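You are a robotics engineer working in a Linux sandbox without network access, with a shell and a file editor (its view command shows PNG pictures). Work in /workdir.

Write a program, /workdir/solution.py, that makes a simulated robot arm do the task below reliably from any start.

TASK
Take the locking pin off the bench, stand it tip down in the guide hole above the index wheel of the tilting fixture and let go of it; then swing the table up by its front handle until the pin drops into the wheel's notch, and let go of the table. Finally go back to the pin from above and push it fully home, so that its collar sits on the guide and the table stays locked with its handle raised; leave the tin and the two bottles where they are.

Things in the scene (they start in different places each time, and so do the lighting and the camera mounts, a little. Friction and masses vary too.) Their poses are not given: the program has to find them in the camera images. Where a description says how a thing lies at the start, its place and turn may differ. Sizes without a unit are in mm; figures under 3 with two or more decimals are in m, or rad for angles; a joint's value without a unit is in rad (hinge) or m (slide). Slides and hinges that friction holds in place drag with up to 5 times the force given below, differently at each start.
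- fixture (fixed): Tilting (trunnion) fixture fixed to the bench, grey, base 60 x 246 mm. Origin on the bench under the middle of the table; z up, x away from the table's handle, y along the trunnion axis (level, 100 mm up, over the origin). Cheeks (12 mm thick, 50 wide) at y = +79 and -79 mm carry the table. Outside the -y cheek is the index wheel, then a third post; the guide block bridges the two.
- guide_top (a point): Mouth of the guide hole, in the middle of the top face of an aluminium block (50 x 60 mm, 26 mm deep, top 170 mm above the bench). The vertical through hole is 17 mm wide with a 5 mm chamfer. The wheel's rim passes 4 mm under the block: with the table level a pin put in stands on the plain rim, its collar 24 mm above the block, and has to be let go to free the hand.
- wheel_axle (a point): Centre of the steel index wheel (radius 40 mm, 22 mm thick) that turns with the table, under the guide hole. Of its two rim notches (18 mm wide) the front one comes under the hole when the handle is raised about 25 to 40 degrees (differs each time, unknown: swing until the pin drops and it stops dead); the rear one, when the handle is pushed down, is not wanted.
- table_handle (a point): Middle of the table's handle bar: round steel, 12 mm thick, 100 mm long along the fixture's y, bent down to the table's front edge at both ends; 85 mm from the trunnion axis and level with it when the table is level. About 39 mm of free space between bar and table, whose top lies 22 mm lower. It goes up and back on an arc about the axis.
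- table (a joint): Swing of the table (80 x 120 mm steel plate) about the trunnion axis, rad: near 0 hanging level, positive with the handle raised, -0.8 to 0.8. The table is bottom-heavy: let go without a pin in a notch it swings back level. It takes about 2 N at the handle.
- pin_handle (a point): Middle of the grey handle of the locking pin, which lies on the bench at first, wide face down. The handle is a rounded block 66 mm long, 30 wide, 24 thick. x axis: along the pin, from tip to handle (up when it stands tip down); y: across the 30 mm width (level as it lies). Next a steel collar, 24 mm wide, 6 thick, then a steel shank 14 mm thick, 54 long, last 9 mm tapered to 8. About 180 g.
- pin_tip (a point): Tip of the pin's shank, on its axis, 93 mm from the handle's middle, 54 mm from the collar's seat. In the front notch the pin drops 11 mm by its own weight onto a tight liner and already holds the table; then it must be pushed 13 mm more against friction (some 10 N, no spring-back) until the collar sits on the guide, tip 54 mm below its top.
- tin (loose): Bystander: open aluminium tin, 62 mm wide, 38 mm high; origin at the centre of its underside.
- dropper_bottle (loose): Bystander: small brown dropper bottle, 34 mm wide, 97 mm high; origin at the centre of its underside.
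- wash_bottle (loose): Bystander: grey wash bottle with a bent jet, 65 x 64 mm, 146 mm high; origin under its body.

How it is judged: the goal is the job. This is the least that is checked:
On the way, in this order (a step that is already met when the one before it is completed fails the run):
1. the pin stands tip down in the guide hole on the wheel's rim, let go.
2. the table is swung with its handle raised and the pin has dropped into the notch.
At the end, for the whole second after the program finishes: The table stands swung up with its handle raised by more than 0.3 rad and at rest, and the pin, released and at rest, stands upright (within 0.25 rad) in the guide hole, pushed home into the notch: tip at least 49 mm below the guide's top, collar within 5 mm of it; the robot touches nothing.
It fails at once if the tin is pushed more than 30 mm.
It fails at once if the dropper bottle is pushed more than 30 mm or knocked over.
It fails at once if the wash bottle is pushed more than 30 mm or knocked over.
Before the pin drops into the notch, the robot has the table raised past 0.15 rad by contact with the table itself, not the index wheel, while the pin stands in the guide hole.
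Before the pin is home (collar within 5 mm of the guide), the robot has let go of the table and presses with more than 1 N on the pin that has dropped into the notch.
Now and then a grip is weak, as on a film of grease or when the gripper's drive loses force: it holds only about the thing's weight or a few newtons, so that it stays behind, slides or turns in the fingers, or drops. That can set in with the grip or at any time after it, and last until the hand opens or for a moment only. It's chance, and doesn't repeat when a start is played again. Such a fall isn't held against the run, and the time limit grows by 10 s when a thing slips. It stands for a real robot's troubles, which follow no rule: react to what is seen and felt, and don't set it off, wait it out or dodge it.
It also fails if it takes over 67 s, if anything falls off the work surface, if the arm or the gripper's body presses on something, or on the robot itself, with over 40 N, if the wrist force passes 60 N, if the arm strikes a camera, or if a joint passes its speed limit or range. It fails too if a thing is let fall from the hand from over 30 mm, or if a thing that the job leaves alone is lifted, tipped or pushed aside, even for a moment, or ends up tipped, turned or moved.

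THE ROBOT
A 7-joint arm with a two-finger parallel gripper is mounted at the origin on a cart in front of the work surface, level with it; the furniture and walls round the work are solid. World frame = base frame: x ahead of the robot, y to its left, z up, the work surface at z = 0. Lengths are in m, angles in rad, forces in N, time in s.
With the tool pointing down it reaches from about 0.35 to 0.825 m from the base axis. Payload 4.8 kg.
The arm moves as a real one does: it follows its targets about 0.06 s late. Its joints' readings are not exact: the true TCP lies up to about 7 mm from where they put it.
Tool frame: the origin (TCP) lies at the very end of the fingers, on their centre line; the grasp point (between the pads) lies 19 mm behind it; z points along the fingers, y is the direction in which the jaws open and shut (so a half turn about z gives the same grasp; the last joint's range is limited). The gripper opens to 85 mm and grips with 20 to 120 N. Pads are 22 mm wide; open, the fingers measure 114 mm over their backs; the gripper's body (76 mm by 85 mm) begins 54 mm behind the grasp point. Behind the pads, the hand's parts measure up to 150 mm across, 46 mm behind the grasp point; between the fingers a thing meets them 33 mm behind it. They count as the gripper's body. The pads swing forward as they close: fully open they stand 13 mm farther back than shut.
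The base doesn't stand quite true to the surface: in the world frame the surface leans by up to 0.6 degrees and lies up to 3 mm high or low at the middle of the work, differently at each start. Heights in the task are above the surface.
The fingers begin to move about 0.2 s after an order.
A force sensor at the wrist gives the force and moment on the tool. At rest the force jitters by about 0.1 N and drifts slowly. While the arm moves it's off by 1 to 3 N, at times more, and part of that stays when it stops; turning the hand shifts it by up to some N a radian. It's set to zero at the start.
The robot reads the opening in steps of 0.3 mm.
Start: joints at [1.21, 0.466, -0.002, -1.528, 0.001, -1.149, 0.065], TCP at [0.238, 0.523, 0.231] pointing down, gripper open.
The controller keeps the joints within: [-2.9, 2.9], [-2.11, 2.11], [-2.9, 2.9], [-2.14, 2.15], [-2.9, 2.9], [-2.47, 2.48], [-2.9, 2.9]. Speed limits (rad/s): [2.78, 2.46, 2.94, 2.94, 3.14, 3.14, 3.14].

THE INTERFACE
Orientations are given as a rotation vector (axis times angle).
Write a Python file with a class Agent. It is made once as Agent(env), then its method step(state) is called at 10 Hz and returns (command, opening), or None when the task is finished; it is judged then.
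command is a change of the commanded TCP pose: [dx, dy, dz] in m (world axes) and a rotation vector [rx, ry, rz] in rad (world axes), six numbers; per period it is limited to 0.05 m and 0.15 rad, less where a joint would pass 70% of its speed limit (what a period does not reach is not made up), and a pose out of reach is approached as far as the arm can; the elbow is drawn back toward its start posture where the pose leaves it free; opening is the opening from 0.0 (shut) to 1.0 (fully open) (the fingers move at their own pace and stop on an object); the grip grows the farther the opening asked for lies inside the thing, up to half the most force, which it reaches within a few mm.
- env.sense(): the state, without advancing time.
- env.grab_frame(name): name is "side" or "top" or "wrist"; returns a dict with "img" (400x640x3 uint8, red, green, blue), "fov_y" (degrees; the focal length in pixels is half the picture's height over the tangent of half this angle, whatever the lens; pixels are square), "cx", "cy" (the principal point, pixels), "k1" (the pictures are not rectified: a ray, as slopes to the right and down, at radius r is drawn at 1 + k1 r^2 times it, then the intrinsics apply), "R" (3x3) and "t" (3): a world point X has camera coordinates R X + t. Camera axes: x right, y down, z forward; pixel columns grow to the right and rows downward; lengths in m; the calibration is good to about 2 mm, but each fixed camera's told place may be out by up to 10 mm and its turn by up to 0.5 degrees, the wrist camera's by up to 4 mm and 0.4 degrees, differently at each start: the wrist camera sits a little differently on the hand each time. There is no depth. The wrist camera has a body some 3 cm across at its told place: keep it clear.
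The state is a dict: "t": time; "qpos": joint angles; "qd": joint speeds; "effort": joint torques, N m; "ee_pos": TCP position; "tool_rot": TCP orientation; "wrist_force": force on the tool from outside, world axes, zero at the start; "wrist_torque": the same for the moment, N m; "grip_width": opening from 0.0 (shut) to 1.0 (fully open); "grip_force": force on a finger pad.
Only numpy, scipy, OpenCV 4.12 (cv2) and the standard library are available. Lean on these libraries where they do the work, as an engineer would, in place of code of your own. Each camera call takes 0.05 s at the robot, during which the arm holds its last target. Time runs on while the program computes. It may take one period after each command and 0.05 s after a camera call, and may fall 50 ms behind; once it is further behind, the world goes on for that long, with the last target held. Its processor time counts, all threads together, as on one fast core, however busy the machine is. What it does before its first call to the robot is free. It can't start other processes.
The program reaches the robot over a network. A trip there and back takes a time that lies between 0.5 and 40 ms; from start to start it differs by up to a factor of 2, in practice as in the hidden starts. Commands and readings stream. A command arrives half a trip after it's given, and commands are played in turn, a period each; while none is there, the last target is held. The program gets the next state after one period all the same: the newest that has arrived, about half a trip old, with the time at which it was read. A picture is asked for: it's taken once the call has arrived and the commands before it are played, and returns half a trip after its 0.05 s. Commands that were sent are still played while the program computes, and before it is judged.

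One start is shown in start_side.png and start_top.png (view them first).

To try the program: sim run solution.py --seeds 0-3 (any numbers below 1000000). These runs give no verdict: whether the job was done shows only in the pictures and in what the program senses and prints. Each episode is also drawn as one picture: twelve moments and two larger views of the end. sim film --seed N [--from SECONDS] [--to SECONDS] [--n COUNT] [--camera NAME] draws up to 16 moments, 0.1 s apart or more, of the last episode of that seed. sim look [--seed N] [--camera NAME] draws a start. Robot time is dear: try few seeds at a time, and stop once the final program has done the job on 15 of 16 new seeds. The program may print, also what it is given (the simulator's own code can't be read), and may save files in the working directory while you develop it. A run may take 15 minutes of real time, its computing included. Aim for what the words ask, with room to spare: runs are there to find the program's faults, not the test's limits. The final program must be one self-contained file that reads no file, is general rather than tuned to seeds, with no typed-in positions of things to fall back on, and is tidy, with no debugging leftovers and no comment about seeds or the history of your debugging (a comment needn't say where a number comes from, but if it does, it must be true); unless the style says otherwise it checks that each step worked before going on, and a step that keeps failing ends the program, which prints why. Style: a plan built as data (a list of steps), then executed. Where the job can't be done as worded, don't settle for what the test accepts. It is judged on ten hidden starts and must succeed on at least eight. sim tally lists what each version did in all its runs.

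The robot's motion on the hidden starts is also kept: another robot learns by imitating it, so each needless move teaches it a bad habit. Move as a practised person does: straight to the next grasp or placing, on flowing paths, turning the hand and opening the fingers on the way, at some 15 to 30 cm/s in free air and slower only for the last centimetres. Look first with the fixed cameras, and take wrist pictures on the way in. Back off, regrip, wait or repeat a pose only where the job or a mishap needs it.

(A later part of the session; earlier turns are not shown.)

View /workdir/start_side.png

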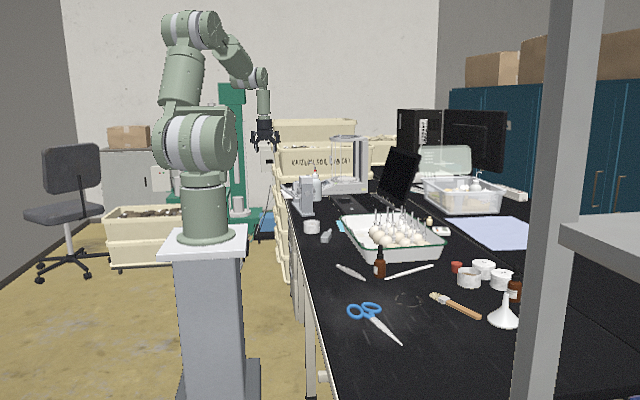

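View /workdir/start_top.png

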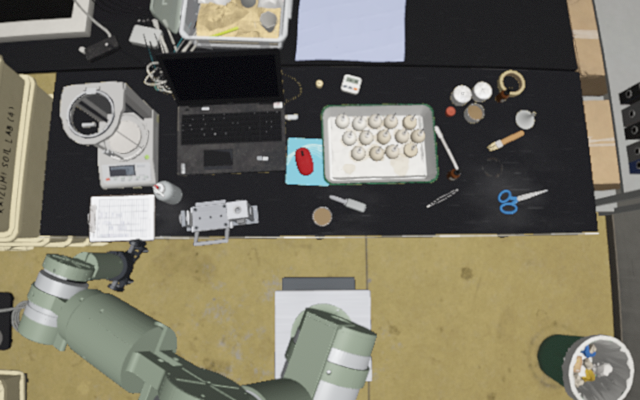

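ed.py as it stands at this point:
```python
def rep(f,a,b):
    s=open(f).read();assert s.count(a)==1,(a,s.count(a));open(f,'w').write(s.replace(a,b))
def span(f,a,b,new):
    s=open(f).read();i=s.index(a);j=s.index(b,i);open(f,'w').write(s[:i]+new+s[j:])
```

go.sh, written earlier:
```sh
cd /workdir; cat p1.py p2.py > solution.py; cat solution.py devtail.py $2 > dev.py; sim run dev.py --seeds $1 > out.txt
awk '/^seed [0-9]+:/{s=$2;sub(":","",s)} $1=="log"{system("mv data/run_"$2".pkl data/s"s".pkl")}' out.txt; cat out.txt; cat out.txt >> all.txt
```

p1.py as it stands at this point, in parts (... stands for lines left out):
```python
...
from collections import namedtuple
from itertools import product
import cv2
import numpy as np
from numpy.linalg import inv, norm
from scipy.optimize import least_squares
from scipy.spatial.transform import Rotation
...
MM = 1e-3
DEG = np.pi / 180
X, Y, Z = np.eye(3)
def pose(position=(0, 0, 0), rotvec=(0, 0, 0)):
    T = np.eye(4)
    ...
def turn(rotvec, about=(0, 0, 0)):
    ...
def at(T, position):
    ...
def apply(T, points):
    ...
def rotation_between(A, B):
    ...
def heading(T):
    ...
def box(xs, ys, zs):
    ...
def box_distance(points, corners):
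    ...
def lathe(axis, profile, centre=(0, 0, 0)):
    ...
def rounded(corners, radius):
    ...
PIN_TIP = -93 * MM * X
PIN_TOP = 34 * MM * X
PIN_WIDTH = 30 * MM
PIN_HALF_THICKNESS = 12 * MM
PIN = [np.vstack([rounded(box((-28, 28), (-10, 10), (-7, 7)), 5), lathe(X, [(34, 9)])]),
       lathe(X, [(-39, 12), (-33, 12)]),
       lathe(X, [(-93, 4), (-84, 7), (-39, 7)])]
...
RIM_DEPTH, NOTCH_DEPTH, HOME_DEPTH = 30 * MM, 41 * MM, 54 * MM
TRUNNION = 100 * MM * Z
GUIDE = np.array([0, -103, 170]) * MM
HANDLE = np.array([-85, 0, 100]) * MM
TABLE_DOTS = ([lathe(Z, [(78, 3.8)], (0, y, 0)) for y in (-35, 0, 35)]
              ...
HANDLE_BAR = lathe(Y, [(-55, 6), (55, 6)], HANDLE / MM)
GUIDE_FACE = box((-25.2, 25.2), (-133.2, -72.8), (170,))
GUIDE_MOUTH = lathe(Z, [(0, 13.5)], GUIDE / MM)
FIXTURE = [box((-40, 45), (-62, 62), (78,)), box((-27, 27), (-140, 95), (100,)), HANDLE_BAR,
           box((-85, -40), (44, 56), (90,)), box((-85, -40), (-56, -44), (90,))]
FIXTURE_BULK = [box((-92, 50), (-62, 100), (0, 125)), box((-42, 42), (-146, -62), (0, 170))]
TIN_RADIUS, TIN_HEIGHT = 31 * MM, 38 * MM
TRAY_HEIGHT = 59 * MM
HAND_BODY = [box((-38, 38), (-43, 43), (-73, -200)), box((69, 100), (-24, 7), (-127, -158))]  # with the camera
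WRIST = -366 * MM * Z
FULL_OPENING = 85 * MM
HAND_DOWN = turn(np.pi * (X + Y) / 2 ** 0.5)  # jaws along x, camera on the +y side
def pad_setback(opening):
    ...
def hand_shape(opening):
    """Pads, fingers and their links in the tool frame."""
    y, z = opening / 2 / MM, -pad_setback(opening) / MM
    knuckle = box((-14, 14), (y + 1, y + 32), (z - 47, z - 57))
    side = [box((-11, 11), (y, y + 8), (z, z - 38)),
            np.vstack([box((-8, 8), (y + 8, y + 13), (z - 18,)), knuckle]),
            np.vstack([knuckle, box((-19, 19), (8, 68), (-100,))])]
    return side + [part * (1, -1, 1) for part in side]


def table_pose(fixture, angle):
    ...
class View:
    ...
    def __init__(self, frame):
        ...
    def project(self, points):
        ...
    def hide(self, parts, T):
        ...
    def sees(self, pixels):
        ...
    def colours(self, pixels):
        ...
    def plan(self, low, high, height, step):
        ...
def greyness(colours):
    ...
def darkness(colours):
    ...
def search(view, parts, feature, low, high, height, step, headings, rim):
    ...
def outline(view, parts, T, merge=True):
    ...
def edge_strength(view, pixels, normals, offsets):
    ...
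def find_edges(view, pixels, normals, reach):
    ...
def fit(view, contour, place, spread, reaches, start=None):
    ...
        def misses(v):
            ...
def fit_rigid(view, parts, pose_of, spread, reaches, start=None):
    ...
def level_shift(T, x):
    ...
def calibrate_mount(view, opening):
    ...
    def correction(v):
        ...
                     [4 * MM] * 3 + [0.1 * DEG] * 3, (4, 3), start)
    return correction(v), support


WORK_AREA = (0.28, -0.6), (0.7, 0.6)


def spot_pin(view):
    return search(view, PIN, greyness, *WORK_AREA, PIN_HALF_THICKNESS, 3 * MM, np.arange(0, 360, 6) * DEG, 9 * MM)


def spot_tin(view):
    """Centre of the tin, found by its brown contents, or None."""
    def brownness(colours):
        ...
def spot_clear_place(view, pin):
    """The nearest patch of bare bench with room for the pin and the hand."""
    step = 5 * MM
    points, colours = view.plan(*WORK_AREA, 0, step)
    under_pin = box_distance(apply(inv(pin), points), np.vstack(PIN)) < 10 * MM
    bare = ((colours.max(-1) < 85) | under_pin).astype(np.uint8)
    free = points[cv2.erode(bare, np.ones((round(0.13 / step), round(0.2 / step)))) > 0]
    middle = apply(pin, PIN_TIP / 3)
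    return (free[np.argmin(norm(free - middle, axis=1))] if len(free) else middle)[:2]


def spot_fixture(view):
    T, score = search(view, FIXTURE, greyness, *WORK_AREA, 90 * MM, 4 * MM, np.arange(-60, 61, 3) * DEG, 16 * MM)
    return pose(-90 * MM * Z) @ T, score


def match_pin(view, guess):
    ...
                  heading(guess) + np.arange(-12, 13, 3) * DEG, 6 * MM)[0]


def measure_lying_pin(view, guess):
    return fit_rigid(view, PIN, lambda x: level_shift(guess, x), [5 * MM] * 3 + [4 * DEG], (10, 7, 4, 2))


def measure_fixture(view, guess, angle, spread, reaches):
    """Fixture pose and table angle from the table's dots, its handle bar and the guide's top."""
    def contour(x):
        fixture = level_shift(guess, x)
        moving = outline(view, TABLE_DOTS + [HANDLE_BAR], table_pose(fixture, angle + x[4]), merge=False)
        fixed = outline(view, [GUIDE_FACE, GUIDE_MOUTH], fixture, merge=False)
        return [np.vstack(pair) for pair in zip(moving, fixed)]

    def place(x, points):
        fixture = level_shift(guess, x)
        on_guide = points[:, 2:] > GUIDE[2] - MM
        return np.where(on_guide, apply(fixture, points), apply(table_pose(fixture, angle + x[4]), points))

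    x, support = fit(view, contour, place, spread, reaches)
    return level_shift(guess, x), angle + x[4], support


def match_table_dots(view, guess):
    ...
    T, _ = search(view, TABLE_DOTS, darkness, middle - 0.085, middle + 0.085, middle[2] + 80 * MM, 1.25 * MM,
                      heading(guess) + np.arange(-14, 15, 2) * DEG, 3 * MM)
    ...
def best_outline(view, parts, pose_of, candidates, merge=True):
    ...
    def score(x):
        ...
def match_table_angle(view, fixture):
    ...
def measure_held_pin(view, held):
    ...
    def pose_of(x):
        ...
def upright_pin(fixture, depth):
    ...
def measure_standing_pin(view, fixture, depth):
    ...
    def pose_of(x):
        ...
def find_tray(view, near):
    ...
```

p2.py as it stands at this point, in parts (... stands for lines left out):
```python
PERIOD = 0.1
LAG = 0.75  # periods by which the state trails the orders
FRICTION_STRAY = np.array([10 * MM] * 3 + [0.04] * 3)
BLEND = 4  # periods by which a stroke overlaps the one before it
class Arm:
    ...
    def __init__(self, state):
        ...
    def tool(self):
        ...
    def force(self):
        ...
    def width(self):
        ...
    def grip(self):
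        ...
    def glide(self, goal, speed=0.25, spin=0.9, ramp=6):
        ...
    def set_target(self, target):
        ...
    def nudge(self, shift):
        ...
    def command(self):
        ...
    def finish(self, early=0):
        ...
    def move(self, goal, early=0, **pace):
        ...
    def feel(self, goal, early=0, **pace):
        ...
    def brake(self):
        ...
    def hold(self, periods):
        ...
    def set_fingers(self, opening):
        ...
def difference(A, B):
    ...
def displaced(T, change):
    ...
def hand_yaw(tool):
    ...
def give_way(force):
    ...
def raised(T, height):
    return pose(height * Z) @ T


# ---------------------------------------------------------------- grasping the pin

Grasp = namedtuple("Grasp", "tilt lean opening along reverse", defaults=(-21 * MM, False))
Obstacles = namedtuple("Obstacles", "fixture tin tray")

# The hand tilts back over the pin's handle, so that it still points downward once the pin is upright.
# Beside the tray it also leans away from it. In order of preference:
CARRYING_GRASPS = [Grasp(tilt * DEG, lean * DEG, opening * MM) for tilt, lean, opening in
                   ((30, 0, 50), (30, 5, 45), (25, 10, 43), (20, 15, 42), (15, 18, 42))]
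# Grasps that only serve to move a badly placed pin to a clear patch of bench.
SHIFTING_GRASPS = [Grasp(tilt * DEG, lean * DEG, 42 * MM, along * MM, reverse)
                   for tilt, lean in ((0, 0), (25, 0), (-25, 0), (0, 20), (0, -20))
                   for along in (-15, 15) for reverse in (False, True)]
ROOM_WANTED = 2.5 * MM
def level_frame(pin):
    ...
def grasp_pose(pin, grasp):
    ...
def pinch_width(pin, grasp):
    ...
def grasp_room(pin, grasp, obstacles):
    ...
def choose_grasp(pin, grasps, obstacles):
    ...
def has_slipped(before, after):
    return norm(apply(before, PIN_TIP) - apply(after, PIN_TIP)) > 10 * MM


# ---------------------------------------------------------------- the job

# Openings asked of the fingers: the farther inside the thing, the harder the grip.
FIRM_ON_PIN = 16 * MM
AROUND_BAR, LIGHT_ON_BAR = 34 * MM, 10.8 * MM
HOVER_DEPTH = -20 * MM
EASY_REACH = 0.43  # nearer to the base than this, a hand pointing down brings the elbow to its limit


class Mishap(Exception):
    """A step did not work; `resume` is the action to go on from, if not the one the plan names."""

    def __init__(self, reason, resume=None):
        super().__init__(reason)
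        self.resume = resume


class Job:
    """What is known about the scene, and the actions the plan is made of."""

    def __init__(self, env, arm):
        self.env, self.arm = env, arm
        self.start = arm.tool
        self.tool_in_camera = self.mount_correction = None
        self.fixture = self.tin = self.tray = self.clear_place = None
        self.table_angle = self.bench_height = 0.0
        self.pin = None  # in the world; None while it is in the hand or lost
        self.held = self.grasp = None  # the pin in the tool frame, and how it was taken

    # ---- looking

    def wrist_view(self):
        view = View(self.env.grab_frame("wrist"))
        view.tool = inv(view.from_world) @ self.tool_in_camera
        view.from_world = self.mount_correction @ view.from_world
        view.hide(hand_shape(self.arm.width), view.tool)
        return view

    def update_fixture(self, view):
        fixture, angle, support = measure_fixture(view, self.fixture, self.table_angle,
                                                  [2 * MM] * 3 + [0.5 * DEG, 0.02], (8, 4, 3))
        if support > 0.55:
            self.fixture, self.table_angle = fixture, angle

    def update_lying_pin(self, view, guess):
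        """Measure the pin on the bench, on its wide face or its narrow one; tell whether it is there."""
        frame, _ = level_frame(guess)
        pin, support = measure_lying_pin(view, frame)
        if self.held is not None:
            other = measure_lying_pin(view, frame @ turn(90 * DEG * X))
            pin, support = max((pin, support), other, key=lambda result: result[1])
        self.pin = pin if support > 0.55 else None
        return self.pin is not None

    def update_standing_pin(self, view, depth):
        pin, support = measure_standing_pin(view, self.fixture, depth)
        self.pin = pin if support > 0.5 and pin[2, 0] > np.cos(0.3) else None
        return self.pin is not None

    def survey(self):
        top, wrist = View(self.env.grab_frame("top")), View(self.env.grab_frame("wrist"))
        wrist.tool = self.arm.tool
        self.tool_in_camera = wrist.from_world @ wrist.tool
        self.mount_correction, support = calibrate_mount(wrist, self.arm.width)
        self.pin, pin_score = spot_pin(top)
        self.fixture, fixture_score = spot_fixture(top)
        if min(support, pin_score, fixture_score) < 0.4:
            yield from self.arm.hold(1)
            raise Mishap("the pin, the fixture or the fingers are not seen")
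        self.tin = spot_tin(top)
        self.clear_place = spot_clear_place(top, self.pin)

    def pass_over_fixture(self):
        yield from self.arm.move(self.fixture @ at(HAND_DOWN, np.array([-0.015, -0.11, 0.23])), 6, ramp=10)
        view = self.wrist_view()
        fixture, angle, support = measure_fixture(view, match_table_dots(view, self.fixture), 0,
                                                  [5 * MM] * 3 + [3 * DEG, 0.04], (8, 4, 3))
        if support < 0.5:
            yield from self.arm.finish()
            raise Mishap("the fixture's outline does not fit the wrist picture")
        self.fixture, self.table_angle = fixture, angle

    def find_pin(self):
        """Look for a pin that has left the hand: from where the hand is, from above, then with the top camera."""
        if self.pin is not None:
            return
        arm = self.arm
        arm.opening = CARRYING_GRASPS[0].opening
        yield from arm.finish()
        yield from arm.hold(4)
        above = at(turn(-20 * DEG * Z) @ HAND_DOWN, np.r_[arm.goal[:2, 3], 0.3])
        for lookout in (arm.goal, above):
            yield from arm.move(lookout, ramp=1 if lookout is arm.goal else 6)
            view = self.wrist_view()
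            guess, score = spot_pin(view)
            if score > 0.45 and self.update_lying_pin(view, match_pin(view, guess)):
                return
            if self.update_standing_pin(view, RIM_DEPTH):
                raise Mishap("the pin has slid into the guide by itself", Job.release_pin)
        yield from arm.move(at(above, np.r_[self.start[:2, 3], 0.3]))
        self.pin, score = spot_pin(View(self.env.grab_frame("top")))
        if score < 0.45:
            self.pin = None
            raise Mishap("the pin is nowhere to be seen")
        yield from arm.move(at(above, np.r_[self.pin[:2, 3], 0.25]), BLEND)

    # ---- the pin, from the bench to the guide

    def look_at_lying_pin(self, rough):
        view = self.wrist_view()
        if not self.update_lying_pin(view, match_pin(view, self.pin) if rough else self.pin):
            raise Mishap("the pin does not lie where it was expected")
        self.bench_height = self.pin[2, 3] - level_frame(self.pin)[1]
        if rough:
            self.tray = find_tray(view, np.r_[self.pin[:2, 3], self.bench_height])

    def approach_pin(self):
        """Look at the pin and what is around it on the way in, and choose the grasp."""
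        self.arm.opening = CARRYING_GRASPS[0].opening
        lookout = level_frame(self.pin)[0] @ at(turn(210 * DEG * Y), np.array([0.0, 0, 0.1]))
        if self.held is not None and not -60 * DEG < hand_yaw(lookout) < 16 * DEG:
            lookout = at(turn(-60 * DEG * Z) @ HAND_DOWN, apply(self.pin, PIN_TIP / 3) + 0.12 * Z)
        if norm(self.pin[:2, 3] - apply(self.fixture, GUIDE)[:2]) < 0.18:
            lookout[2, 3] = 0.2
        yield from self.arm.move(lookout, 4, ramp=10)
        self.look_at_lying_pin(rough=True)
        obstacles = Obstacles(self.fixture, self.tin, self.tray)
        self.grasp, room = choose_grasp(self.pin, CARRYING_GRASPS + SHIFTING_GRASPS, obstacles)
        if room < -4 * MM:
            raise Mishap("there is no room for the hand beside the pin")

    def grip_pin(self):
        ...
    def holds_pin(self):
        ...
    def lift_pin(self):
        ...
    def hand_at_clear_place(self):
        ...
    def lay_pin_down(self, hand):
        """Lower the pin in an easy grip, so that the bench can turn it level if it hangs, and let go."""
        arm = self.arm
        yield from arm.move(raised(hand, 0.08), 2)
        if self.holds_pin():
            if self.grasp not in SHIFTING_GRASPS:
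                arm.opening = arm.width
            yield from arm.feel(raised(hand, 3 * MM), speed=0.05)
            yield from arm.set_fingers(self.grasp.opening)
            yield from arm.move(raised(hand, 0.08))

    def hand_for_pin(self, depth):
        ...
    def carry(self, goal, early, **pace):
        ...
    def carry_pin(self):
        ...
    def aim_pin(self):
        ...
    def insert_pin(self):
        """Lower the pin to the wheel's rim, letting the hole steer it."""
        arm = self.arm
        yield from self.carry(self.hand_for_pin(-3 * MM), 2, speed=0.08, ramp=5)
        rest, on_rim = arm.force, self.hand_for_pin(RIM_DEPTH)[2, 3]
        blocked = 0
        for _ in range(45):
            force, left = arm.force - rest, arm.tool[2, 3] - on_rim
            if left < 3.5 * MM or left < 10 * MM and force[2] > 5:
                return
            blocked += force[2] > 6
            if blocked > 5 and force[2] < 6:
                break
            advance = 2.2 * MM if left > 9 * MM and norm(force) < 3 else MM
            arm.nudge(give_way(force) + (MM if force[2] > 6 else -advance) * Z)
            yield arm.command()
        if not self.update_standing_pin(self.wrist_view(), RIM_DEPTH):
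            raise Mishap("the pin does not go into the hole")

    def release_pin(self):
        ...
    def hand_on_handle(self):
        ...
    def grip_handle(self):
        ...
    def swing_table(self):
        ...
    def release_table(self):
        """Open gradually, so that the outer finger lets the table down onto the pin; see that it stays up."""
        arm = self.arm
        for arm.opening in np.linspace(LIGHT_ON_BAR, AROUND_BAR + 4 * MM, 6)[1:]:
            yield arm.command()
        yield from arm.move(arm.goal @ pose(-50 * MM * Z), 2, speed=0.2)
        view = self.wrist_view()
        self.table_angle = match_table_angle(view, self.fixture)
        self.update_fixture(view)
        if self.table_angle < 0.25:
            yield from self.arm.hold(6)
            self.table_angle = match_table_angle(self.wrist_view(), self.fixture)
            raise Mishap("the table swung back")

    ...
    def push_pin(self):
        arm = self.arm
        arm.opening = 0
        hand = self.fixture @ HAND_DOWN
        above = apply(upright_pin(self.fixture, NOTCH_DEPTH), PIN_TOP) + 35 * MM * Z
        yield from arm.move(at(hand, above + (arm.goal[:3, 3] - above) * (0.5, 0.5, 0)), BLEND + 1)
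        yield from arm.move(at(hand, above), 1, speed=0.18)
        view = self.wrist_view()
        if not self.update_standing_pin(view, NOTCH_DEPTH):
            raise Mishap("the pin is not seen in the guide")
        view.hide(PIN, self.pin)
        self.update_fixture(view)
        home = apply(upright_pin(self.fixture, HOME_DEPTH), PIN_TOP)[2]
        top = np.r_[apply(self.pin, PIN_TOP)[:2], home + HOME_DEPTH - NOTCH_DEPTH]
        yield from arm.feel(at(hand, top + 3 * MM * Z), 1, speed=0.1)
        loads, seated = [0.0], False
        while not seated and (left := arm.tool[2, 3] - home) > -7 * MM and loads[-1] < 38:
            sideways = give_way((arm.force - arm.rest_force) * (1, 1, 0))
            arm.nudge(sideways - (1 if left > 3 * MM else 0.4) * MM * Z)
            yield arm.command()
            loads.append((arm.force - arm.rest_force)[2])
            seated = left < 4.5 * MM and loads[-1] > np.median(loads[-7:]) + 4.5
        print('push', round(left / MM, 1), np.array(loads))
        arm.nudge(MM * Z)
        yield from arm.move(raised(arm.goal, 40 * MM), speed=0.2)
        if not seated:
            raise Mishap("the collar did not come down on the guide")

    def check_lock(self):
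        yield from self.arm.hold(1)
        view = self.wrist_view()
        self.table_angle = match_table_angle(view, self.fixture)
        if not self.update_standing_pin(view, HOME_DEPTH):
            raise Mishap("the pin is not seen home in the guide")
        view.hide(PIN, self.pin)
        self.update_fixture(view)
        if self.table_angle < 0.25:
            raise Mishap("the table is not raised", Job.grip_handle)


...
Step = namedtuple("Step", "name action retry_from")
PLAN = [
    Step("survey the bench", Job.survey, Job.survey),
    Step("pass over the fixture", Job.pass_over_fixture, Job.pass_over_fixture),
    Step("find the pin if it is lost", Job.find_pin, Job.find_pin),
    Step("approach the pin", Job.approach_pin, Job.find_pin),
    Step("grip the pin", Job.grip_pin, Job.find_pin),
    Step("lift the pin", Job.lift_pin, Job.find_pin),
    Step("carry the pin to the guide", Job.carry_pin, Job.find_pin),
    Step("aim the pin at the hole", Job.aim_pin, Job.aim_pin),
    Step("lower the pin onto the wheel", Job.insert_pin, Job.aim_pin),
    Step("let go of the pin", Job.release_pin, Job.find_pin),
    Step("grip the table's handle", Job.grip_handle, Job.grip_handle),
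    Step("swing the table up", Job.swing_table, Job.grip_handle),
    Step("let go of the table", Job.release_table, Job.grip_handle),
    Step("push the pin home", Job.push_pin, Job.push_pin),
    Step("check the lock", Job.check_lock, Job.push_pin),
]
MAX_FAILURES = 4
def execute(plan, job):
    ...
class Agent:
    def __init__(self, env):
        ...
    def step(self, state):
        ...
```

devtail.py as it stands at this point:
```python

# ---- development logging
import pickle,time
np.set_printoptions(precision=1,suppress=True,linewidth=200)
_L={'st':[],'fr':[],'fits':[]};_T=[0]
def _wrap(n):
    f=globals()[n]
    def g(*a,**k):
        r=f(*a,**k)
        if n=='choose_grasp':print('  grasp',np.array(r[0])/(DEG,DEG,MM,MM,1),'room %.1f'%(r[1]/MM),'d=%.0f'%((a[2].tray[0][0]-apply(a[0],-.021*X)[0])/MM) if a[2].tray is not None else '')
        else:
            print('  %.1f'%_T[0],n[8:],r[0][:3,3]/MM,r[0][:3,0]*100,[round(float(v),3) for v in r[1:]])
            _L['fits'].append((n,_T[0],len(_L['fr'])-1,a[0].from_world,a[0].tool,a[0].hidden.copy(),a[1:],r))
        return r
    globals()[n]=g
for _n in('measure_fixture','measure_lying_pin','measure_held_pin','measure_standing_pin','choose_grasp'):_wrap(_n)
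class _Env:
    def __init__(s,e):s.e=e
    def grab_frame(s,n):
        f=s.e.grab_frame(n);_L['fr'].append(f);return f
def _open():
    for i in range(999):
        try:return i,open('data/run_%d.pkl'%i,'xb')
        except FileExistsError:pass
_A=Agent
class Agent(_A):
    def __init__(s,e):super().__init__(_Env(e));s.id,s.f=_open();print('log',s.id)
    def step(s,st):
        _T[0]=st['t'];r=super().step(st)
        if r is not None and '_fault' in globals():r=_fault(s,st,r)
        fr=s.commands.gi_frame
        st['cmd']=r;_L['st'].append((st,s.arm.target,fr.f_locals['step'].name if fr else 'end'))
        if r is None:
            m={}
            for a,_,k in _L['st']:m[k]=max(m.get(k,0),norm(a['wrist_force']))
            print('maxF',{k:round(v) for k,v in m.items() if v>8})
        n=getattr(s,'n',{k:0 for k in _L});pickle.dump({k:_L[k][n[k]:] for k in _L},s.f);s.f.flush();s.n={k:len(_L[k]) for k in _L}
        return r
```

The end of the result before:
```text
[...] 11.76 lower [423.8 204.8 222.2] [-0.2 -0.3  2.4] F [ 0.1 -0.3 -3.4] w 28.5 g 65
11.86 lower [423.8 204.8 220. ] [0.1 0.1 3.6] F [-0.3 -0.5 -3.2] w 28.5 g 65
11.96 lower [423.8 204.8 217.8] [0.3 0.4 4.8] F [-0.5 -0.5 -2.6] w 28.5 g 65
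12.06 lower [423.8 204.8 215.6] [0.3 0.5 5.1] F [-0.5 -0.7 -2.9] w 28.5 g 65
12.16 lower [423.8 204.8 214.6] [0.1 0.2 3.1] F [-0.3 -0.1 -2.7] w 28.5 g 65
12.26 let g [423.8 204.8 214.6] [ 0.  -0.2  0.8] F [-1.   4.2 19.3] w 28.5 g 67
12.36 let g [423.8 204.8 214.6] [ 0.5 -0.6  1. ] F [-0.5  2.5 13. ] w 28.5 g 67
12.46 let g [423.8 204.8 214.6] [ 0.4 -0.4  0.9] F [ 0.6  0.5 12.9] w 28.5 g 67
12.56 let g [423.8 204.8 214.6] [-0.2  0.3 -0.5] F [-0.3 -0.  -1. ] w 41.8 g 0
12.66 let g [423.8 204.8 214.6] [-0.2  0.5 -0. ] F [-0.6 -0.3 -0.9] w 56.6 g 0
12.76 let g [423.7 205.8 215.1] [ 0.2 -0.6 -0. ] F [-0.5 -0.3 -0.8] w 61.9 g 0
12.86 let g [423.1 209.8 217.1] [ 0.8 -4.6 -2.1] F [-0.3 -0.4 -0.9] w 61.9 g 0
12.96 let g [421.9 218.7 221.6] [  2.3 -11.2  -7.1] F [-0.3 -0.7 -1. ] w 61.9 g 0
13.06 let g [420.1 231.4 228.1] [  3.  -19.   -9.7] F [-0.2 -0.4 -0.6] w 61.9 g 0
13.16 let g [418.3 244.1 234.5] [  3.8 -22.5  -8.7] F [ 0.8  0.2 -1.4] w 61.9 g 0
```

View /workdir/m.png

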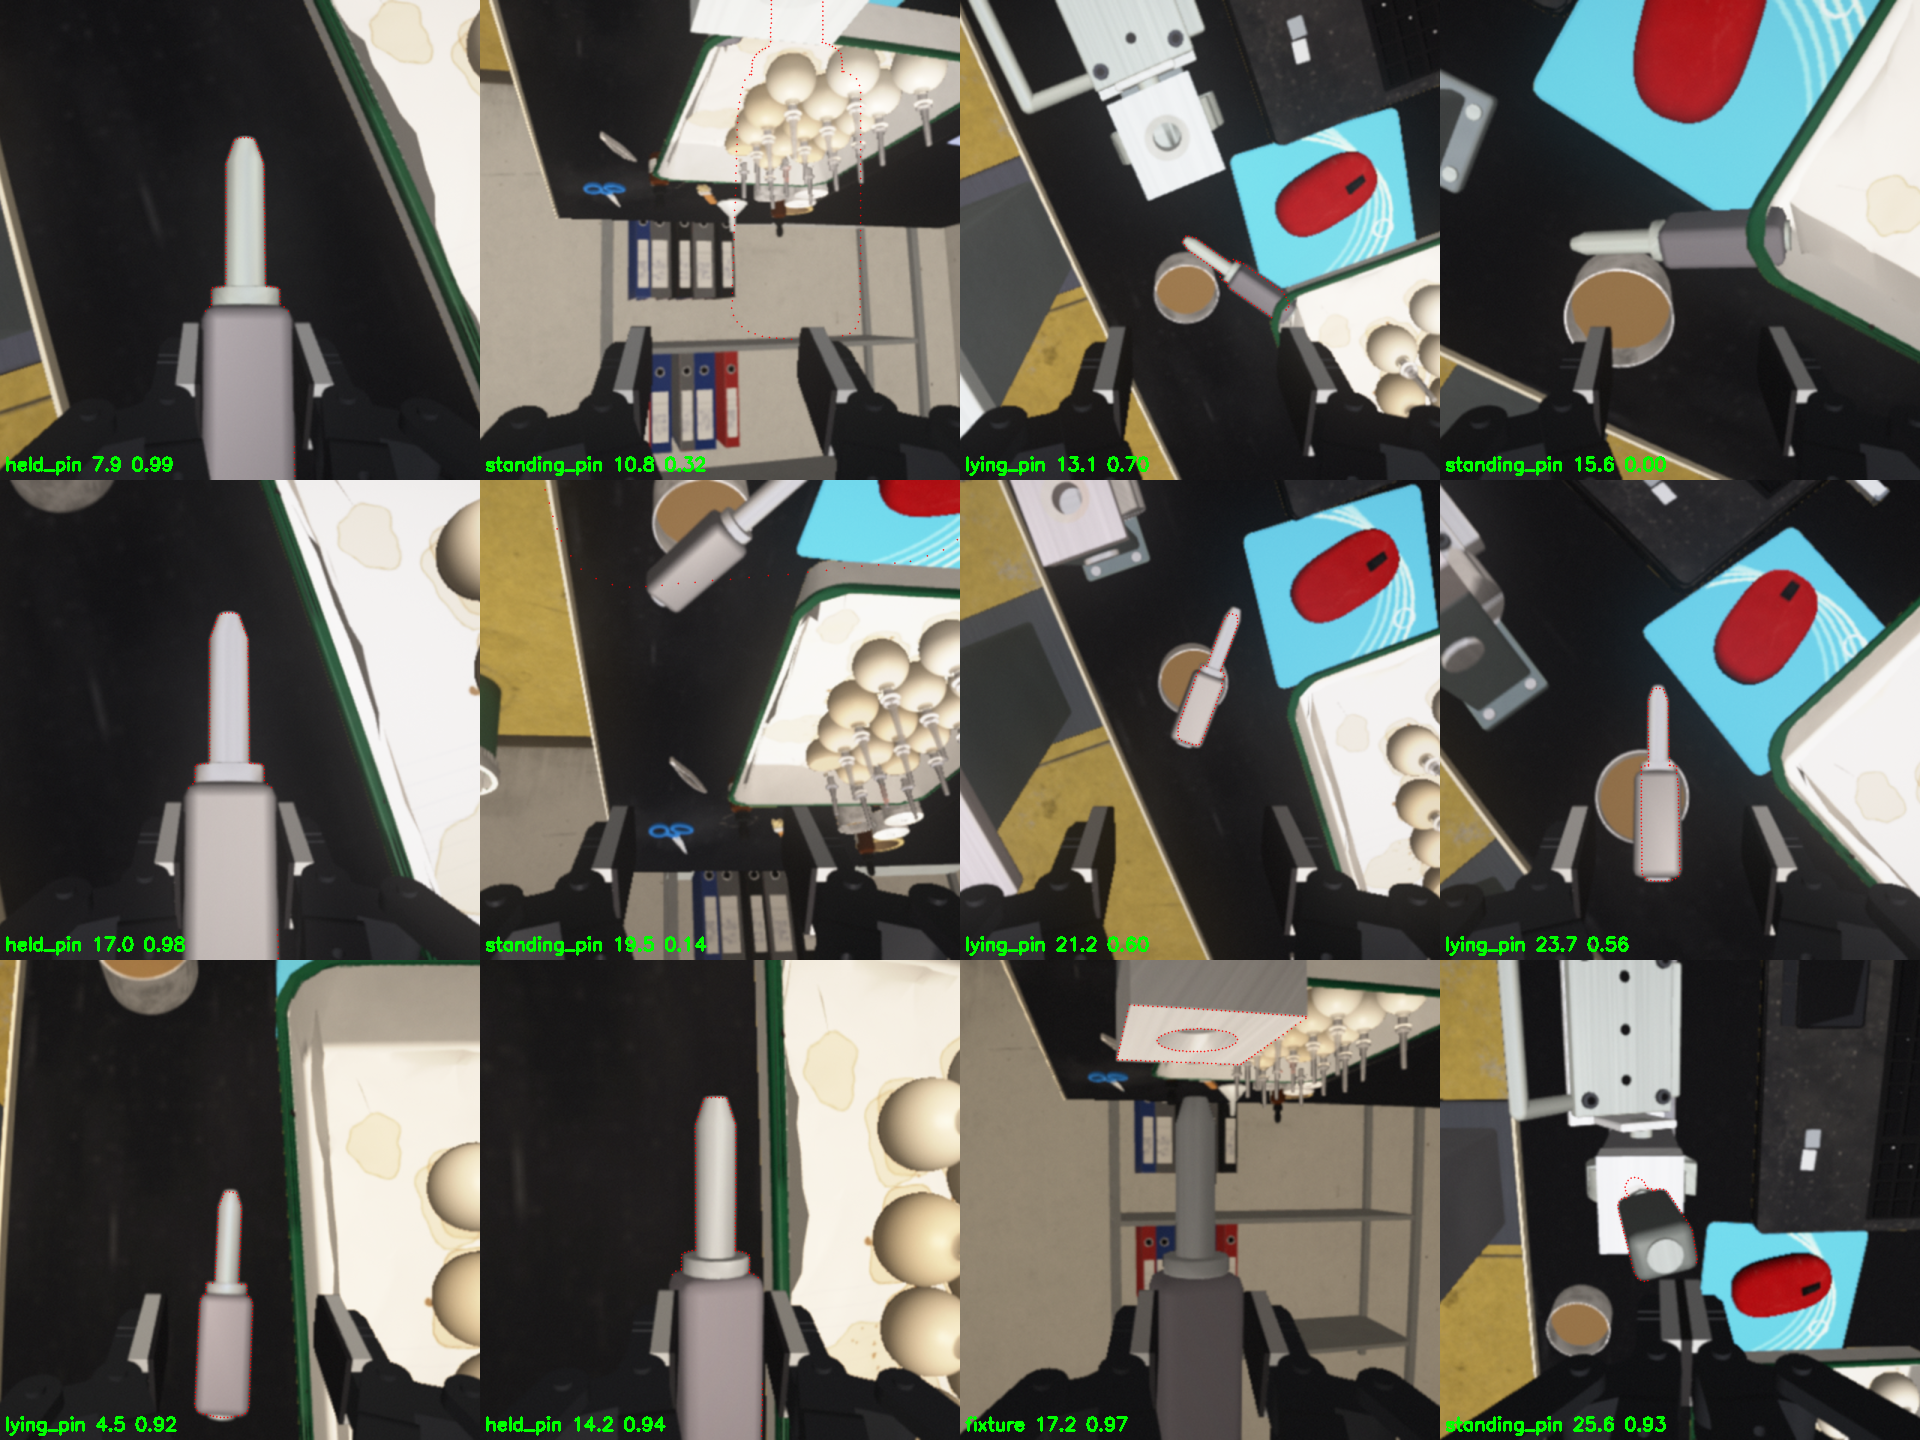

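```bash
cd /workdir; python3 - <<'E'
from ed import *
rep('p1.py',"""            np.vstack([box((-8, 8), (y + 8, y + 13), (z - 18,)), knuckle]),
""","""            box((-8, 8), (y + 8, y + 15), (z - 18, z - 36)),
            np.vstack([box((-8, 8), (y + 8, y + 15), (z - 36,)), knuckle]),
""")
rep('p1.py',"def spot_pin(view):","def spot_pin(view, area=WORK_AREA):")
rep('p1.py',"PIN, greyness, *WORK_AREA,","PIN, greyness, *area,")
span('p1.py',"    free = points[cv2.erode","def spot_fixture",'''    room = cv2.distanceTransform(cv2.erode(bare, np.ones((1, round(0.08 / step)))), cv2.DIST_L2, 3) * step
    merit = np.minimum(room, 0.085) - 0.2 * norm(points - apply(pin, PIN_TIP / 3), axis=-1)
    return points.reshape(-1, 3)[np.argmax(merit), :2]


''')
rep('p1.py',"The nearest patch of bare bench with room for the pin and the hand.","A patch of bare bench near the pin with room for it and the hand.")
rep('p1.py',"def measure_fixture",'''def measure_fallen_pin(view, guess):
    """Like measure_lying_pin, but it may be on its narrow face, on top of the tin or propped against it."""
    camera, frame = inv(view.from_world)[:3, 3], pose(guess[:3, 3], heading(guess) * Z)
    starts = [guess]
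    for height, slope, roll in ((12, 0, 0), (15, 0, 90), (50, 0, 0), (53, 0, 90), (24, 20, 0), (45, -25, 0)):
        place = camera + (guess[:3, 3] - camera) * (camera[2] - height * MM) / (camera[2] - guess[2, 3])
        starts.append(at(frame, place) @ turn(slope * DEG * Y) @ turn(roll * DEG * X))
    fits = [fit_rigid(view, PIN, lambda x: level_shift(turn(x[4] * frame[:3, 1], start[:3, 3]) @ start, x),
                      [5 * MM] * 3 + [4 * DEG, 0.3 * DEG + 0.3 * abs(start[2, 0])], (10, 7, 4, 2))
            for start in starts]
    return max(fits, key=lambda result: result[1])


def measure_fixture''')
span('p2.py','        """Measure the pin on the bench','        self.pin = pin if','''        pin, support = (measure_fallen_pin if self.pin_fell else measure_lying_pin)(view, guess)
''')
rep('p2.py',"self.table_angle = self.bench_height = 0.0","self.table_angle = 0.0\n        self.pin_fell = False")
rep('p2.py',"self.tray = self.clear_place = None","self.tray = self.clear_place = self.bench_height = None")
rep('p2.py',"        self.bench_height = self.pin[2, 3] - level_frame(self.pin)[1]\n","        if not self.pin_fell:\n            self.bench_height = self.pin[2, 3] - PIN_HALF_THICKNESS\n")
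rep('p2.py',"if self.held is not None and not -60","if not -70")
span('p2.py',"        arm.opening = CARRYING_GRASPS[0].opening\n        yield from arm.finish()","    # ---- the pin, from",'''        self.pin_fell = True
        arm.opening = CARRYING_GRASPS[0].opening
        yield from arm.finish()
        yield from arm.hold(4)
        here = arm.goal[:2, 3]
        area = np.maximum(here - 0.35, WORK_AREA[0]), np.minimum(here + 0.25, WORK_AREA[1])
        above = at(turn(-20 * DEG * Z) @ HAND_DOWN, np.r_[here, LOOKOUT_HEIGHT])
        for moves in ([], [above]):
            for goal in moves:
                yield from arm.move(goal)
            view = self.wrist_view()
            if self.update_standing_pin(view, RIM_DEPTH):
                raise Mishap("the pin stands in the guide after all", Job.release_pin)
            guess, score = spot_pin(view, area)
            if score > 0.45 and self.update_lying_pin(view, match_pin(view, guess)):
                return
        yield from arm.move(at(above, np.r_[self.start[:2, 3], LOOKOUT_HEIGHT]))
        guess, _ = spot_pin(View(self.env.grab_frame("top")), area)
        yield from arm.move(at(above, np.r_[guess[:2, 3], LOOKOUT_HEIGHT]))
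        view = self.wrist_view()
        if not self.update_lying_pin(view, match_pin(view, guess)):
            raise Mishap("the pin is nowhere to be seen")

''')
rep('p2.py',"""        for moves in ([], [above]):
            for goal in moves:
                yield from arm.move(goal)
""","""        for rise in (False, True):
            if rise:
                yield from arm.move(above)
""")
rep('p2.py',"HOVER_DEPTH = -20 * MM\n","HOVER_DEPTH = -20 * MM\nLOOKOUT_HEIGHT = 0.3\nRAISED = 0.25  # a table found above this angle is held by the pin\n")
s=open('p2.py').read().replace("self.table_angle < 0.25","self.table_angle < RAISED");open('p2.py','w').write(s)
rep('p2.py',"(15, 18, 42))]","(15, 18, 42), (13, 22, 42))]")
rep('p2.py',"for along in (-15, 15)","for along in (-21, 5)")
rep('p2.py',"            yield from arm.move(raised(hand, 0.08))\n","            yield from arm.move(raised(hand, 0.08), BLEND)\n")
rep('p2.py',"if left < 3.5 * MM or","if left < 4 * MM or")
rep('p2.py',"2.2 * MM if left > 9 * MM","2.2 * MM if left > 12 * MM")
rep('p2.py',"top + 3 * MM * Z), 1, speed=0.1)","top + 3 * MM * Z), 2, speed=0.08)")
rep('p2.py',"""            lookout[2, 3] = 0.2
""","""            lookout[2, 3] = 0.2
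""")
rep('devtail.py',"'measure_lying_pin',","'measure_lying_pin','measure_fallen_pin',")
E
bash go.sh 0,15,18,23 | grep -v 'drawn\|fixture'; sed "s/FAULTS/[('carry',8,2,32),('carry',13,2,32),('aim',5,4,34),('swing',3,8,24)]/" fault.py > f.py; bash go.sh 20,21,22,24 f.py | grep -v 'drawn\|push -\|fixture'
```

```text
seed 0: ran (27.16 s, 0.43 s of it while the program computed)
  peaks (forces smoothed over 0.04 s; joint_speed as a share of its limit): {'wrist_N': 33.5, 'joint_speed': 0.49}
  printed:
    log 3
      4.4 lying_pin [ 455.7 -190.4    8.9] [-24.1 -97.    0. ] [0.937]
      grasp [ 20.  15.  42. -21.   0.] room 5.3 d=35
      5.4 lying_pin [ 455.4 -190.7   10.9] [-24.7 -96.9   0. ] [0.972]
      7.4 held_pin [-20.8  -1.5  -3.8] [-94.5   0.6 -32.7] [0.959]
      10.3 held_pin [-20.2  -1.3  -1.8] [-94.3   0.8 -33.1] [0.795]
      13.6 standing_pin [375.8 199.5 235. ] [-11.3   3.1  99.3] [0.521]
    swing 0.67 [ 1.9  2.   3.   2.6  3.   3.7  3.   3.8  3.9  3.9  4.   3.4  3.3  3.   2.7  3.9  3.6  4.5  3.9  4.8  4.   5.   4.9  4.8  5.1  6.4  8.3 10.9]
      21.8 standing_pin [392.2 195.  220.8] [12.4 -2.2 99.2] [0.85]
    push -0.6 [ 0.   0.2  0.3  0.   0.2  0.7  0.4  0.4  6.5  8.9  9.1  8.9  9.8 10.1 10.1 10.1 10.3 10.2 11.2 11.2 11.1 11.2 11.  14.  19.4]
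      25.8 standing_pin [389.7 194.5 210.1] [12.7 -6.6 99. ] [0.958]
    done: the pin is home and the table is locked at 0.41 rad
    maxF {"grip the table's handle": 24, 'swing the table up': 29, 'let go of the table': 14, 'push the pin home': 22}
seed 15: ran (33.29 s, 0.35 s of it while the program computed)
  peaks (forces smoothed over 0.04 s; joint_speed as a share of its limit): {'wrist_N': 33.32, 'joint_speed': 0.52}
  printed:
    log 0
      5.6 lying_pin [ 464.1 -246.2    0.8] [ -4.3 -99.9   0. ] [0.893]
      grasp [ 15.  18.  42. -21.   0.] room 5.2 d=34
      6.9 lying_pin [ 463.9 -244.8    2.3] [ -5.1 -99.9   0. ] [0.893]
      8.8 held_pin [-19.7  -1.5  -3. ] [-96.9   0.4 -24.9] [0.878]
      11.9 held_pin [-19.8  -1.4  -2.8] [-97.6   0.7 -22. ] [0.854]
      15.1 standing_pin [386.6 172.9 230.3] [-15.7   1.7  98.7] [0.62]
    swing 0.72 [ 1.7  1.7  3.1  3.3  4.4  3.   3.9  3.5  3.5  3.6  3.1  3.1  3.   2.7  2.9  1.5  2.8  3.8  3.8  3.5  4.3  3.6  3.9  3.6  3.8  4.4  5.1  5.1  7.5 10.9]
      23.4 standing_pin [405.9 173.6 217.8] [11.6  4.7 99.2] [0.818]
    push -0.4 [ 0.  -0.2  0.  -0.3 -0.3 -0.1 -0.4 -0.   7.1  8.9  9.2  9.1  9.4  9.6  9.7  9.6 10.2 10.2 10.7 10.8 10.7 10.8 15.5]
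      27.2 standing_pin [403.5 173.5 206.9] [11.9  5.9 99.1] [0.429]
    27.2 s, check the lock: the pin is not seen home in the guide
      27.9 standing_pin [404.6 176.6 216.4] [11.3  9.2 98.9] [0.481]
    27.9 s, push the pin home: the pin is not seen in the guide
      28.5 standing_pin [404.6 176.2 215.7] [11.1  8.5 99. ] [0.531]
    push 1.0 [ 0.   0.   0.1  0.   0.2 -0.1  0.2  0.2 -0.1  0.1  0.1  0.1 -0.  -0.   0.1  0.1  0.4  0.2  7.5]
      31.9 standing_pin [404.8 169.6 204.2] [14.9 -1.9 98.9] [0.8]
    done: the pin is home and the table is locked at 0.45 rad
    maxF {"grip the table's handle": 17, 'swing the table up': 33, 'let go of the table': 15, 'push the pin home': 18}
seed 18: ran (25.82 s, 1.67 s of it while the program computed)
  peaks (forces smoothed over 0.04 s; joint_speed as a share of its limit): {'wrist_N': 2.52, 'joint_speed': 0.35}
  printed:
    log 1
      4.5 lying_pin [ 465.3 -216.9    8.3] [ -5.9 -99.8   0. ] [0.918]
      grasp [ 13.  22.  42. -21.   0.] room 3.9 d=30
      5.9 lying_pin [ 465.1 -216.3   10.5] [ -6.8 -99.8   0. ] [0.952]
      7.9 held_pin [29.  -1.  25.2] [-85.2   6.3  52. ] [0.261]
    7.9 s, lift the pin: the pin stayed behind
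      8.6 standing_pin [445.7 207.4 231. ] [-7.5 14.9 98.6] [0.0]
      8.6 fallen_pin [ 464.7 -216.4   10.8] [ -4.6 -99.9   0. ] [0.948]
      9.8 fallen_pin [ 465.1 -215.8    8.6] [ -3.4 -99.8  -6. ] [0.96]
      grasp [ 13.  22.  42. -21.   0.] room 4.1 d=31
      11.4 fallen_pin [ 464.7 -216.2   10.8] [ -4.8 -99.9   0. ] [0.953]
      13.4 held_pin [-21.   -3.6  -0.9] [-96.9  -5.3 -24. ] [0.14]
    13.4 s, lift the pin: the pin stayed behind
      14.1 standing_pin [445.7 207.4 231. ] [-7.5 14.9 98.6] [0.0]
      14.1 fallen_pin [ 464.5 -215.6   10.7] [  -0.4 -100.     0. ] [0.956]
      15.4 fallen_pin [ 464.6 -215.1    8.9] [  0.7 -99.8  -6. ] [0.94]
      grasp [ 15.  18.  42. -21.   0.] room 3.8 d=33
      16.8 fallen_pin [ 464.6 -215.4   10.3] [   0.3 -100.    -1.9] [0.94]
      18.8 held_pin [ 35.5  -4.1 -29.2] [ 17.1  -5.3 -98.4] [0.193]
    18.8 s, lift the pin: the pin stayed behind
      19.5 standing_pin [445.7 207.4 231. ] [-7.5 14.9 98.6] [0.0]
      19.5 fallen_pin [ 463.6 -212.9   13. ] [   0.8 -100.     0.1] [0.935]
      20.8 fallen_pin [ 464.1 -212.9   13.9] [   1.4 -100.     2.6] [0.94]
      grasp [ 15.  18.  42. -21.   0.] room 4.2 d=33
      22.1 fallen_pin [ 464.3 -212.7   10.5] [   0.2 -100.     2.5] [0.904]
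      24.2 held_pin [29.3 -1.  -8.9] [  6.    3.8 -99.7] [0.239]
    24.2 s, lift the pin: the pin stayed behind
    giving up: 'lift the pin' failed 4 times
    maxF {}
seed 23: ran (26.56 s, 0.43 s of it while the program computed)
  peaks (forces smoothed over 0.04 s; joint_speed as a share of its limit): {'wrist_N': 26.72, 'joint_speed': 0.58}
  printed:
    log 2
      4.5 lying_pin [ 457.3 -192.3   11.4] [   1.5 -100.     0. ] [0.951]
      grasp [ 20.  15.  42. -21.   0.] room 4.6 d=41
      5.5 lying_pin [ 457.2 -192.4   12.7] [   1.3 -100.     0. ] [0.946]
      7.5 held_pin [-20.   -1.5  -4.3] [-94.2  -0.6 -33.6] [0.958]
      10.3 held_pin [-20.3  -1.3  -4.2] [-94.7  -0.2 -32.2] [0.642]
      13.6 standing_pin [428.5 165.1 233.2] [-8.9  6.8 99.4] [0.617]
    swing 0.71 [1.2 2.2 2.9 1.8 2.2 1.8 3.2 4.  3.3 3.6 3.2 3.4 3.5 3.3 3.7 3.8 3.4 3.2 4.7 4.5 3.8 4.1 4.2 4.7 4.5 4.1 4.2 5.6 6.4 9.1]
      21.9 standing_pin [443.  157.  220.1] [11.3 -1.6 99.3] [0.821]
    push 2.2 [ 0.  -0.5 -0.2 -0.1  0.   0.   0.6  8.3  8.6  8.7  9.2  9.1  9.5  9.7 10.  10.5 10.7 15.1]
      25.1 standing_pin [440.2 159.1 210.3] [10.1 -0.1 99.5] [0.539]
    done: the pin is home and the table is locked at 0.44 rad
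    maxF {"grip the table's handle": 18, 'swing the table up': 25, 'let go of the table': 11, 'push the pin home': 19}
4 run
seed 20: stopped at 34.07 s: the arm or the gripper's body pressed on something with over 40 N (gripper body on balance_c17) (34.07 s, 2.92 s of it while the program computed)
  peaks (forces smoothed over 0.04 s; joint_speed as a share of its limit): {'wrist_N': 40.44, 'joint_speed': 0.55}
  printed:
    log 2
      4.6 lying_pin [ 420.3 -232.7   10.4] [   1.1 -100.     0. ] [0.93]
      grasp [ 30.   0.  50. -21.   0.] room 13.1 d=77
      5.7 lying_pin [ 420.4 -232.5   10.8] [   1. -100.    0.] [0.93]
      7.8 held_pin [-16.8   0.1 -11.6] [-87.5   0.2 -48.4] [1.0]
    FAULT ('aim', 5, 4, 34)
      10.7 held_pin [ 25.4  -0.3 -15.7] [-43.6   1.1 -90. ] [0.752]
    10.7 s, aim the pin at the hole: the pin shifted in the fingers
    10.9 s, aim the pin at the hole: the pin dropped
      11.6 standing_pin [411.1 239.7 227.6] [-16.3   3.   98.6] [0.215]
      11.6 fallen_pin [391.4  54.3  46.2] [13.6 90.7 39.9] [0.443]
      13.8 standing_pin [427.3 250.  226.8] [ 4.4 16.2 98.6] [0.375]
      13.8 fallen_pin [327.6 170.8  53.7] [-11.3 -99.4   0. ] [0.463]
      17.5 fallen_pin [327.4 279.1  13. ] [ 20.1 -98.    0. ] [0.46]
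    17.5 s, find the pin if it is lost: the pin is nowhere to be seen
      18.1 standing_pin [421.7 226.4 227.3] [ -2.8 -14.1  99. ] [0.133]
      18.1 fallen_pin [318.3 348.6  14.9] [-6.6 99.8 -0. ] [0.54]
      19.0 standing_pin [421.6 225.9 227.5] [ -2.8 -14.7  98.9] [0.148]
      19.0 fallen_pin [318.2 348.6  14.4] [-6.7 99.8 -0. ] [0.54]
      22.2 fallen_pin [327.3 278.9  12.8] [ 20.2 -97.9   0. ] [0.477]
    22.2 s, find the pin if it is lost: the pin is nowhere to be seen
      22.7 standing_pin [421.8 226.7 227. ] [ -2.6 -13.8  99. ] [0.135]
      22.7 fallen_pin [318.1 348.5  13.9] [-6.7 99.8 -0. ] [0.575]
      24.3 fallen_pin [315.5 354.   39.5] [-3.4 89.  45.5] [0.6]
      grasp [  0. -20.  42. -21.   0.] room -26.4 
    24.3 s, approach the pin: there is no room for the hand beside the pin
      25.1 fallen_pin [309.1 352.1  53.1] [-13.4  99.1  -0. ] [0.385]
    25.1 s, approach the pin: the pin does not lie where it was expected
      26.0 standing_pin [413.3 242.2 224. ] [-13.6   6.1  98.9] [0.214]
      26.0 fallen_pin [302.6 272.1  11.8] [  6.9 -99.8   0. ] [0.491]
      27.6 standing_pin [430.7 235.5 225.7] [ 8.8 -2.6 99.6] [0.216]
      27.6 fallen_pin [324.  347.   51.6] [-5.4 99.9  0. ] [0.462]
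      30.9 fallen_pin [537.  571.4  15.3] [-99.6   8.4   0. ] [0.333]
    30.9 s, find the pin if it is lost: the pin is nowhere to be seen
      31.5 standing_pin [418. 249. 227.] [-7.5 14.9 98.6] [0.0]
      31.5 fallen_pin [512.5 690.7  24.7] [  3.4 -95.1 -30.7] [0.636]
      33.0 fallen_pin [513.7 686.8  43.5] [ 13.7 -85.3  50.4] [0.283]
    33.0 s, approach the pin: the pin does not lie where it was expected
      34.0 standing_pin [418. 249. 227.] [-7.5 14.9 98.6] [0.0]
seed 21: ran (15.79 s, 1.01 s of it while the program computed)
  peaks (forces smoothed over 0.04 s; joint_speed as a share of its limit): {'wrist_N': 19.67, 'joint_speed': 0.56}
  printed:
    log 0
      4.3 lying_pin [ 419.3 -190.4    7.3] [ -3.4 -99.9   0. ] [0.945]
      grasp [ 30.   0.  50. -21.   0.] room 16.4 d=79
      5.4 lying_pin [ 419.2 -190.5    8.8] [ -3.4 -99.9   0. ] [0.945]
      7.5 held_pin [-16.5   0.5 -11. ] [-88.5  -0.2 -46.5] [0.974]
    FAULT ('carry', 8, 2, 32)
    8.8 s, carry the pin to the guide: the pin dropped
      9.5 standing_pin [411.6 206.2 229.2] [-7.5 14.9 98.6] [0.0]
      9.5 fallen_pin [450.3 -78.2  15.7] [ -0.  100.    0.5] [0.79]
      11.6 fallen_pin [449.8 -77.5  14.6] [ -0.6 100.    0.1] [0.871]
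      grasp [ 0.  0. 42.  5.  0.] room -5.2 d=45
    11.6 s, approach the pin: there is no room for the hand beside the pin
      12.4 fallen_pin [449.5 -77.7  13.8] [ -0.8 100.    0. ] [0.874]
      grasp [ 0.  0. 42.  5.  0.] room -5.2 d=45
    12.4 s, approach the pin: there is no room for the hand beside the pin
      13.1 fallen_pin [449.6 -77.6  14. ] [ -0.7 100.    0. ] [0.873]
      grasp [ 0.  0. 42.  5.  0.] room -5.2 d=45
    13.1 s, approach the pin: there is no room for the hand beside the pin
      13.9 fallen_pin [449.1 -79.2   6.9] [  0.9 100.   -0. ] [0.912]
      grasp [-25.   0.  42. -21.   0.] room -7.6 d=45
    13.9 s, approach the pin: there is no room for the hand beside the pin
    giving up: 'approach the pin' failed 4 times
    maxF {'lift the pin': 20}
seed 22: ran (71.26 s, 2.73 s of it while the program computed)
  peaks (forces smoothed over 0.04 s; joint_speed as a share of its limit): {'wrist_N': 26.13, 'joint_speed': 0.65}
  printed:
    log 1
      4.7 lying_pin [ 400.4 -273.4    5.1] [-54.4 -83.9   0. ] [0.929]
      grasp [ 30.   0.  50. -21.   0.] room 48.3 d=89
      5.8 lying_pin [ 399.8 -273.5    5.7] [-54.5 -83.8   0. ] [0.942]
      7.9 held_pin [-17.    0.3 -11.5] [-88.3  -0.2 -46.9] [0.983]
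    FAULT ('carry', 13, 2, 32)
    9.7 s, carry the pin to the guide: the pin dropped
      10.4 standing_pin [414.3 245.1 228. ] [  3.1 -14.9  98.8] [0.057]
      10.4 fallen_pin [435.1  42.7   5.7] [ 18.3 -98.3   0. ] [0.974]
      12.5 fallen_pin [436.   49.9   5.1] [ 18.  -98.1  -7.7] [0.93]
      grasp [-25.   0.  42. -21.   1.] room 3.4 
      19.4 fallen_pin [435.9  47.4   5.1] [ 17.5 -98.5   0. ] [0.981]
    23.0 s, lift the pin: the pin lay badly and has been moved to a clear place
      23.6 standing_pin [406.1 268.3 226.9] [-7.5 14.9 98.6] [0.0]
      23.6 fallen_pin [ 596.2 -252.5   52.6] [ 9.8 99.5 -0. ] [0.533]
      27.8 standing_pin [406.1 268.3 226.9] [-7.5 14.9 98.6] [0.0]
      27.8 fallen_pin [ 518.8 -151.2   13.1] [  3.1 100.    0. ] [0.478]
      36.5 fallen_pin [ 684.8 -424.6   14.5] [92.9 37.   0. ] [0.337]
    36.5 s, find the pin if it is lost: the pin is nowhere to be seen
      37.1 standing_pin [406.1 268.3 226.9] [-7.5 14.9 98.6] [0.0]
      37.1 fallen_pin [ 509.3 -273.6   23.5] [ -2.4  94.4 -32.9] [0.264]
      37.9 standing_pin [406.1 268.3 226.9] [-7.5 14.9 98.6] [0.0]
      37.9 fallen_pin [ 505.1 -273.8   14.9] [ 6.4 99.8 -0. ] [0.267]
      47.6 fallen_pin [ 684.7 -424.6   14.6] [92.9 37.   0. ] [0.36]
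    47.6 s, find the pin if it is lost: the pin is nowhere to be seen
      48.1 standing_pin [406.1 268.3 226.9] [-7.5 14.9 98.6] [0.0]
      48.1 fallen_pin [ 509.7 -274.1   23.5] [ -2.2  94.  -33.9] [0.264]
      49.0 standing_pin [406.1 268.3 226.9] [-7.5 14.9 98.6] [0.0]
      49.0 fallen_pin [ 505.1 -274.8   14.8] [ 6.2 99.8  0. ] [0.244]
      58.7 fallen_pin [ 683.9 -424.7   15.2] [92.8 37.2  0. ] [0.337]
    58.7 s, find the pin if it is lost: the pin is nowhere to be seen
      59.3 standing_pin [406.1 268.3 226.9] [-7.5 14.9 98.6] [0.0]
      59.3 fallen_pin [ 505.2 -273.4   15. ] [ 6.4 99.8 -0. ] [0.256]
      60.1 standing_pin [406.1 268.3 226.9] [-7.5 14.9 98.6] [0.0]
      60.1 fallen_pin [ 505.2 -274.4   15. ] [ 5.8 99.8 -0. ] [0.256]
      69.8 fallen_pin [ 684.3 -424.6   14.9] [92.9 37.1  0. ] [0.337]
    69.8 s, find the pin if it is lost: the pin is nowhere to be seen
    giving up: 'find the pin if it is lost' failed 4 times
    maxF {'lift the pin': 26}
seed 24: ran (32.75 s, 0.36 s of it while the program computed)
  peaks (forces smoothed over 0.04 s; joint_speed as a share of its limit): {'wrist_N': 31.76, 'joint_speed': 0.54}
  printed:
    log 3
      4.8 lying_pin [ 380.1 -283.9    4. ] [-26.6 -96.4   0. ] [0.917]
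      grasp [ 30.   0.  50. -21.   0.] room 59.3 d=116
      5.9 lying_pin [ 380.  -284.     4.7] [-26.6 -96.4   0. ] [0.872]
      8.0 held_pin [-16.8   0.2 -11.1] [-89.    0.2 -45.5] [0.974]
      11.0 held_pin [-16.5   0.3 -12.1] [-88.8   0.5 -46. ] [0.957]
      14.3 standing_pin [467.3 257.3 233.1] [-6.1 -1.  99.8] [0.85]
    FAULT ('swing', 3, 8, 24)
    swing 0.47 [ 1.   1.6  3.7  3.8  3.   3.9  0.4  0.  -0.1 -0.3  0.2  0.2  0.1  0.5  0.1]
    20.2 s, let go of the table: the table swung back
    swing 0.73 [ 2.2  1.9  2.5  3.   3.7  3.7  3.8  3.5  2.7  3.1  3.5  3.2  3.2  3.9  2.1  3.4  3.7  3.1  4.2  4.8  4.4  3.7  3.9  5.   5.   6.1  8.1 14. ]
      27.2 standing_pin [480.3 261.4 220.1] [11.1  5.3 99.2] [0.863]
      31.3 standing_pin [479.1 259.5 208.4] [13.8  0.9 99. ] [0.786]
    done: the pin is home and the table is locked at 0.47 rad
    maxF {'lift the pin': 10, "grip the table's handle": 13, 'swing the table up': 31, 'let go of the table': 17, 'push the pin home': 19}
4 run
```

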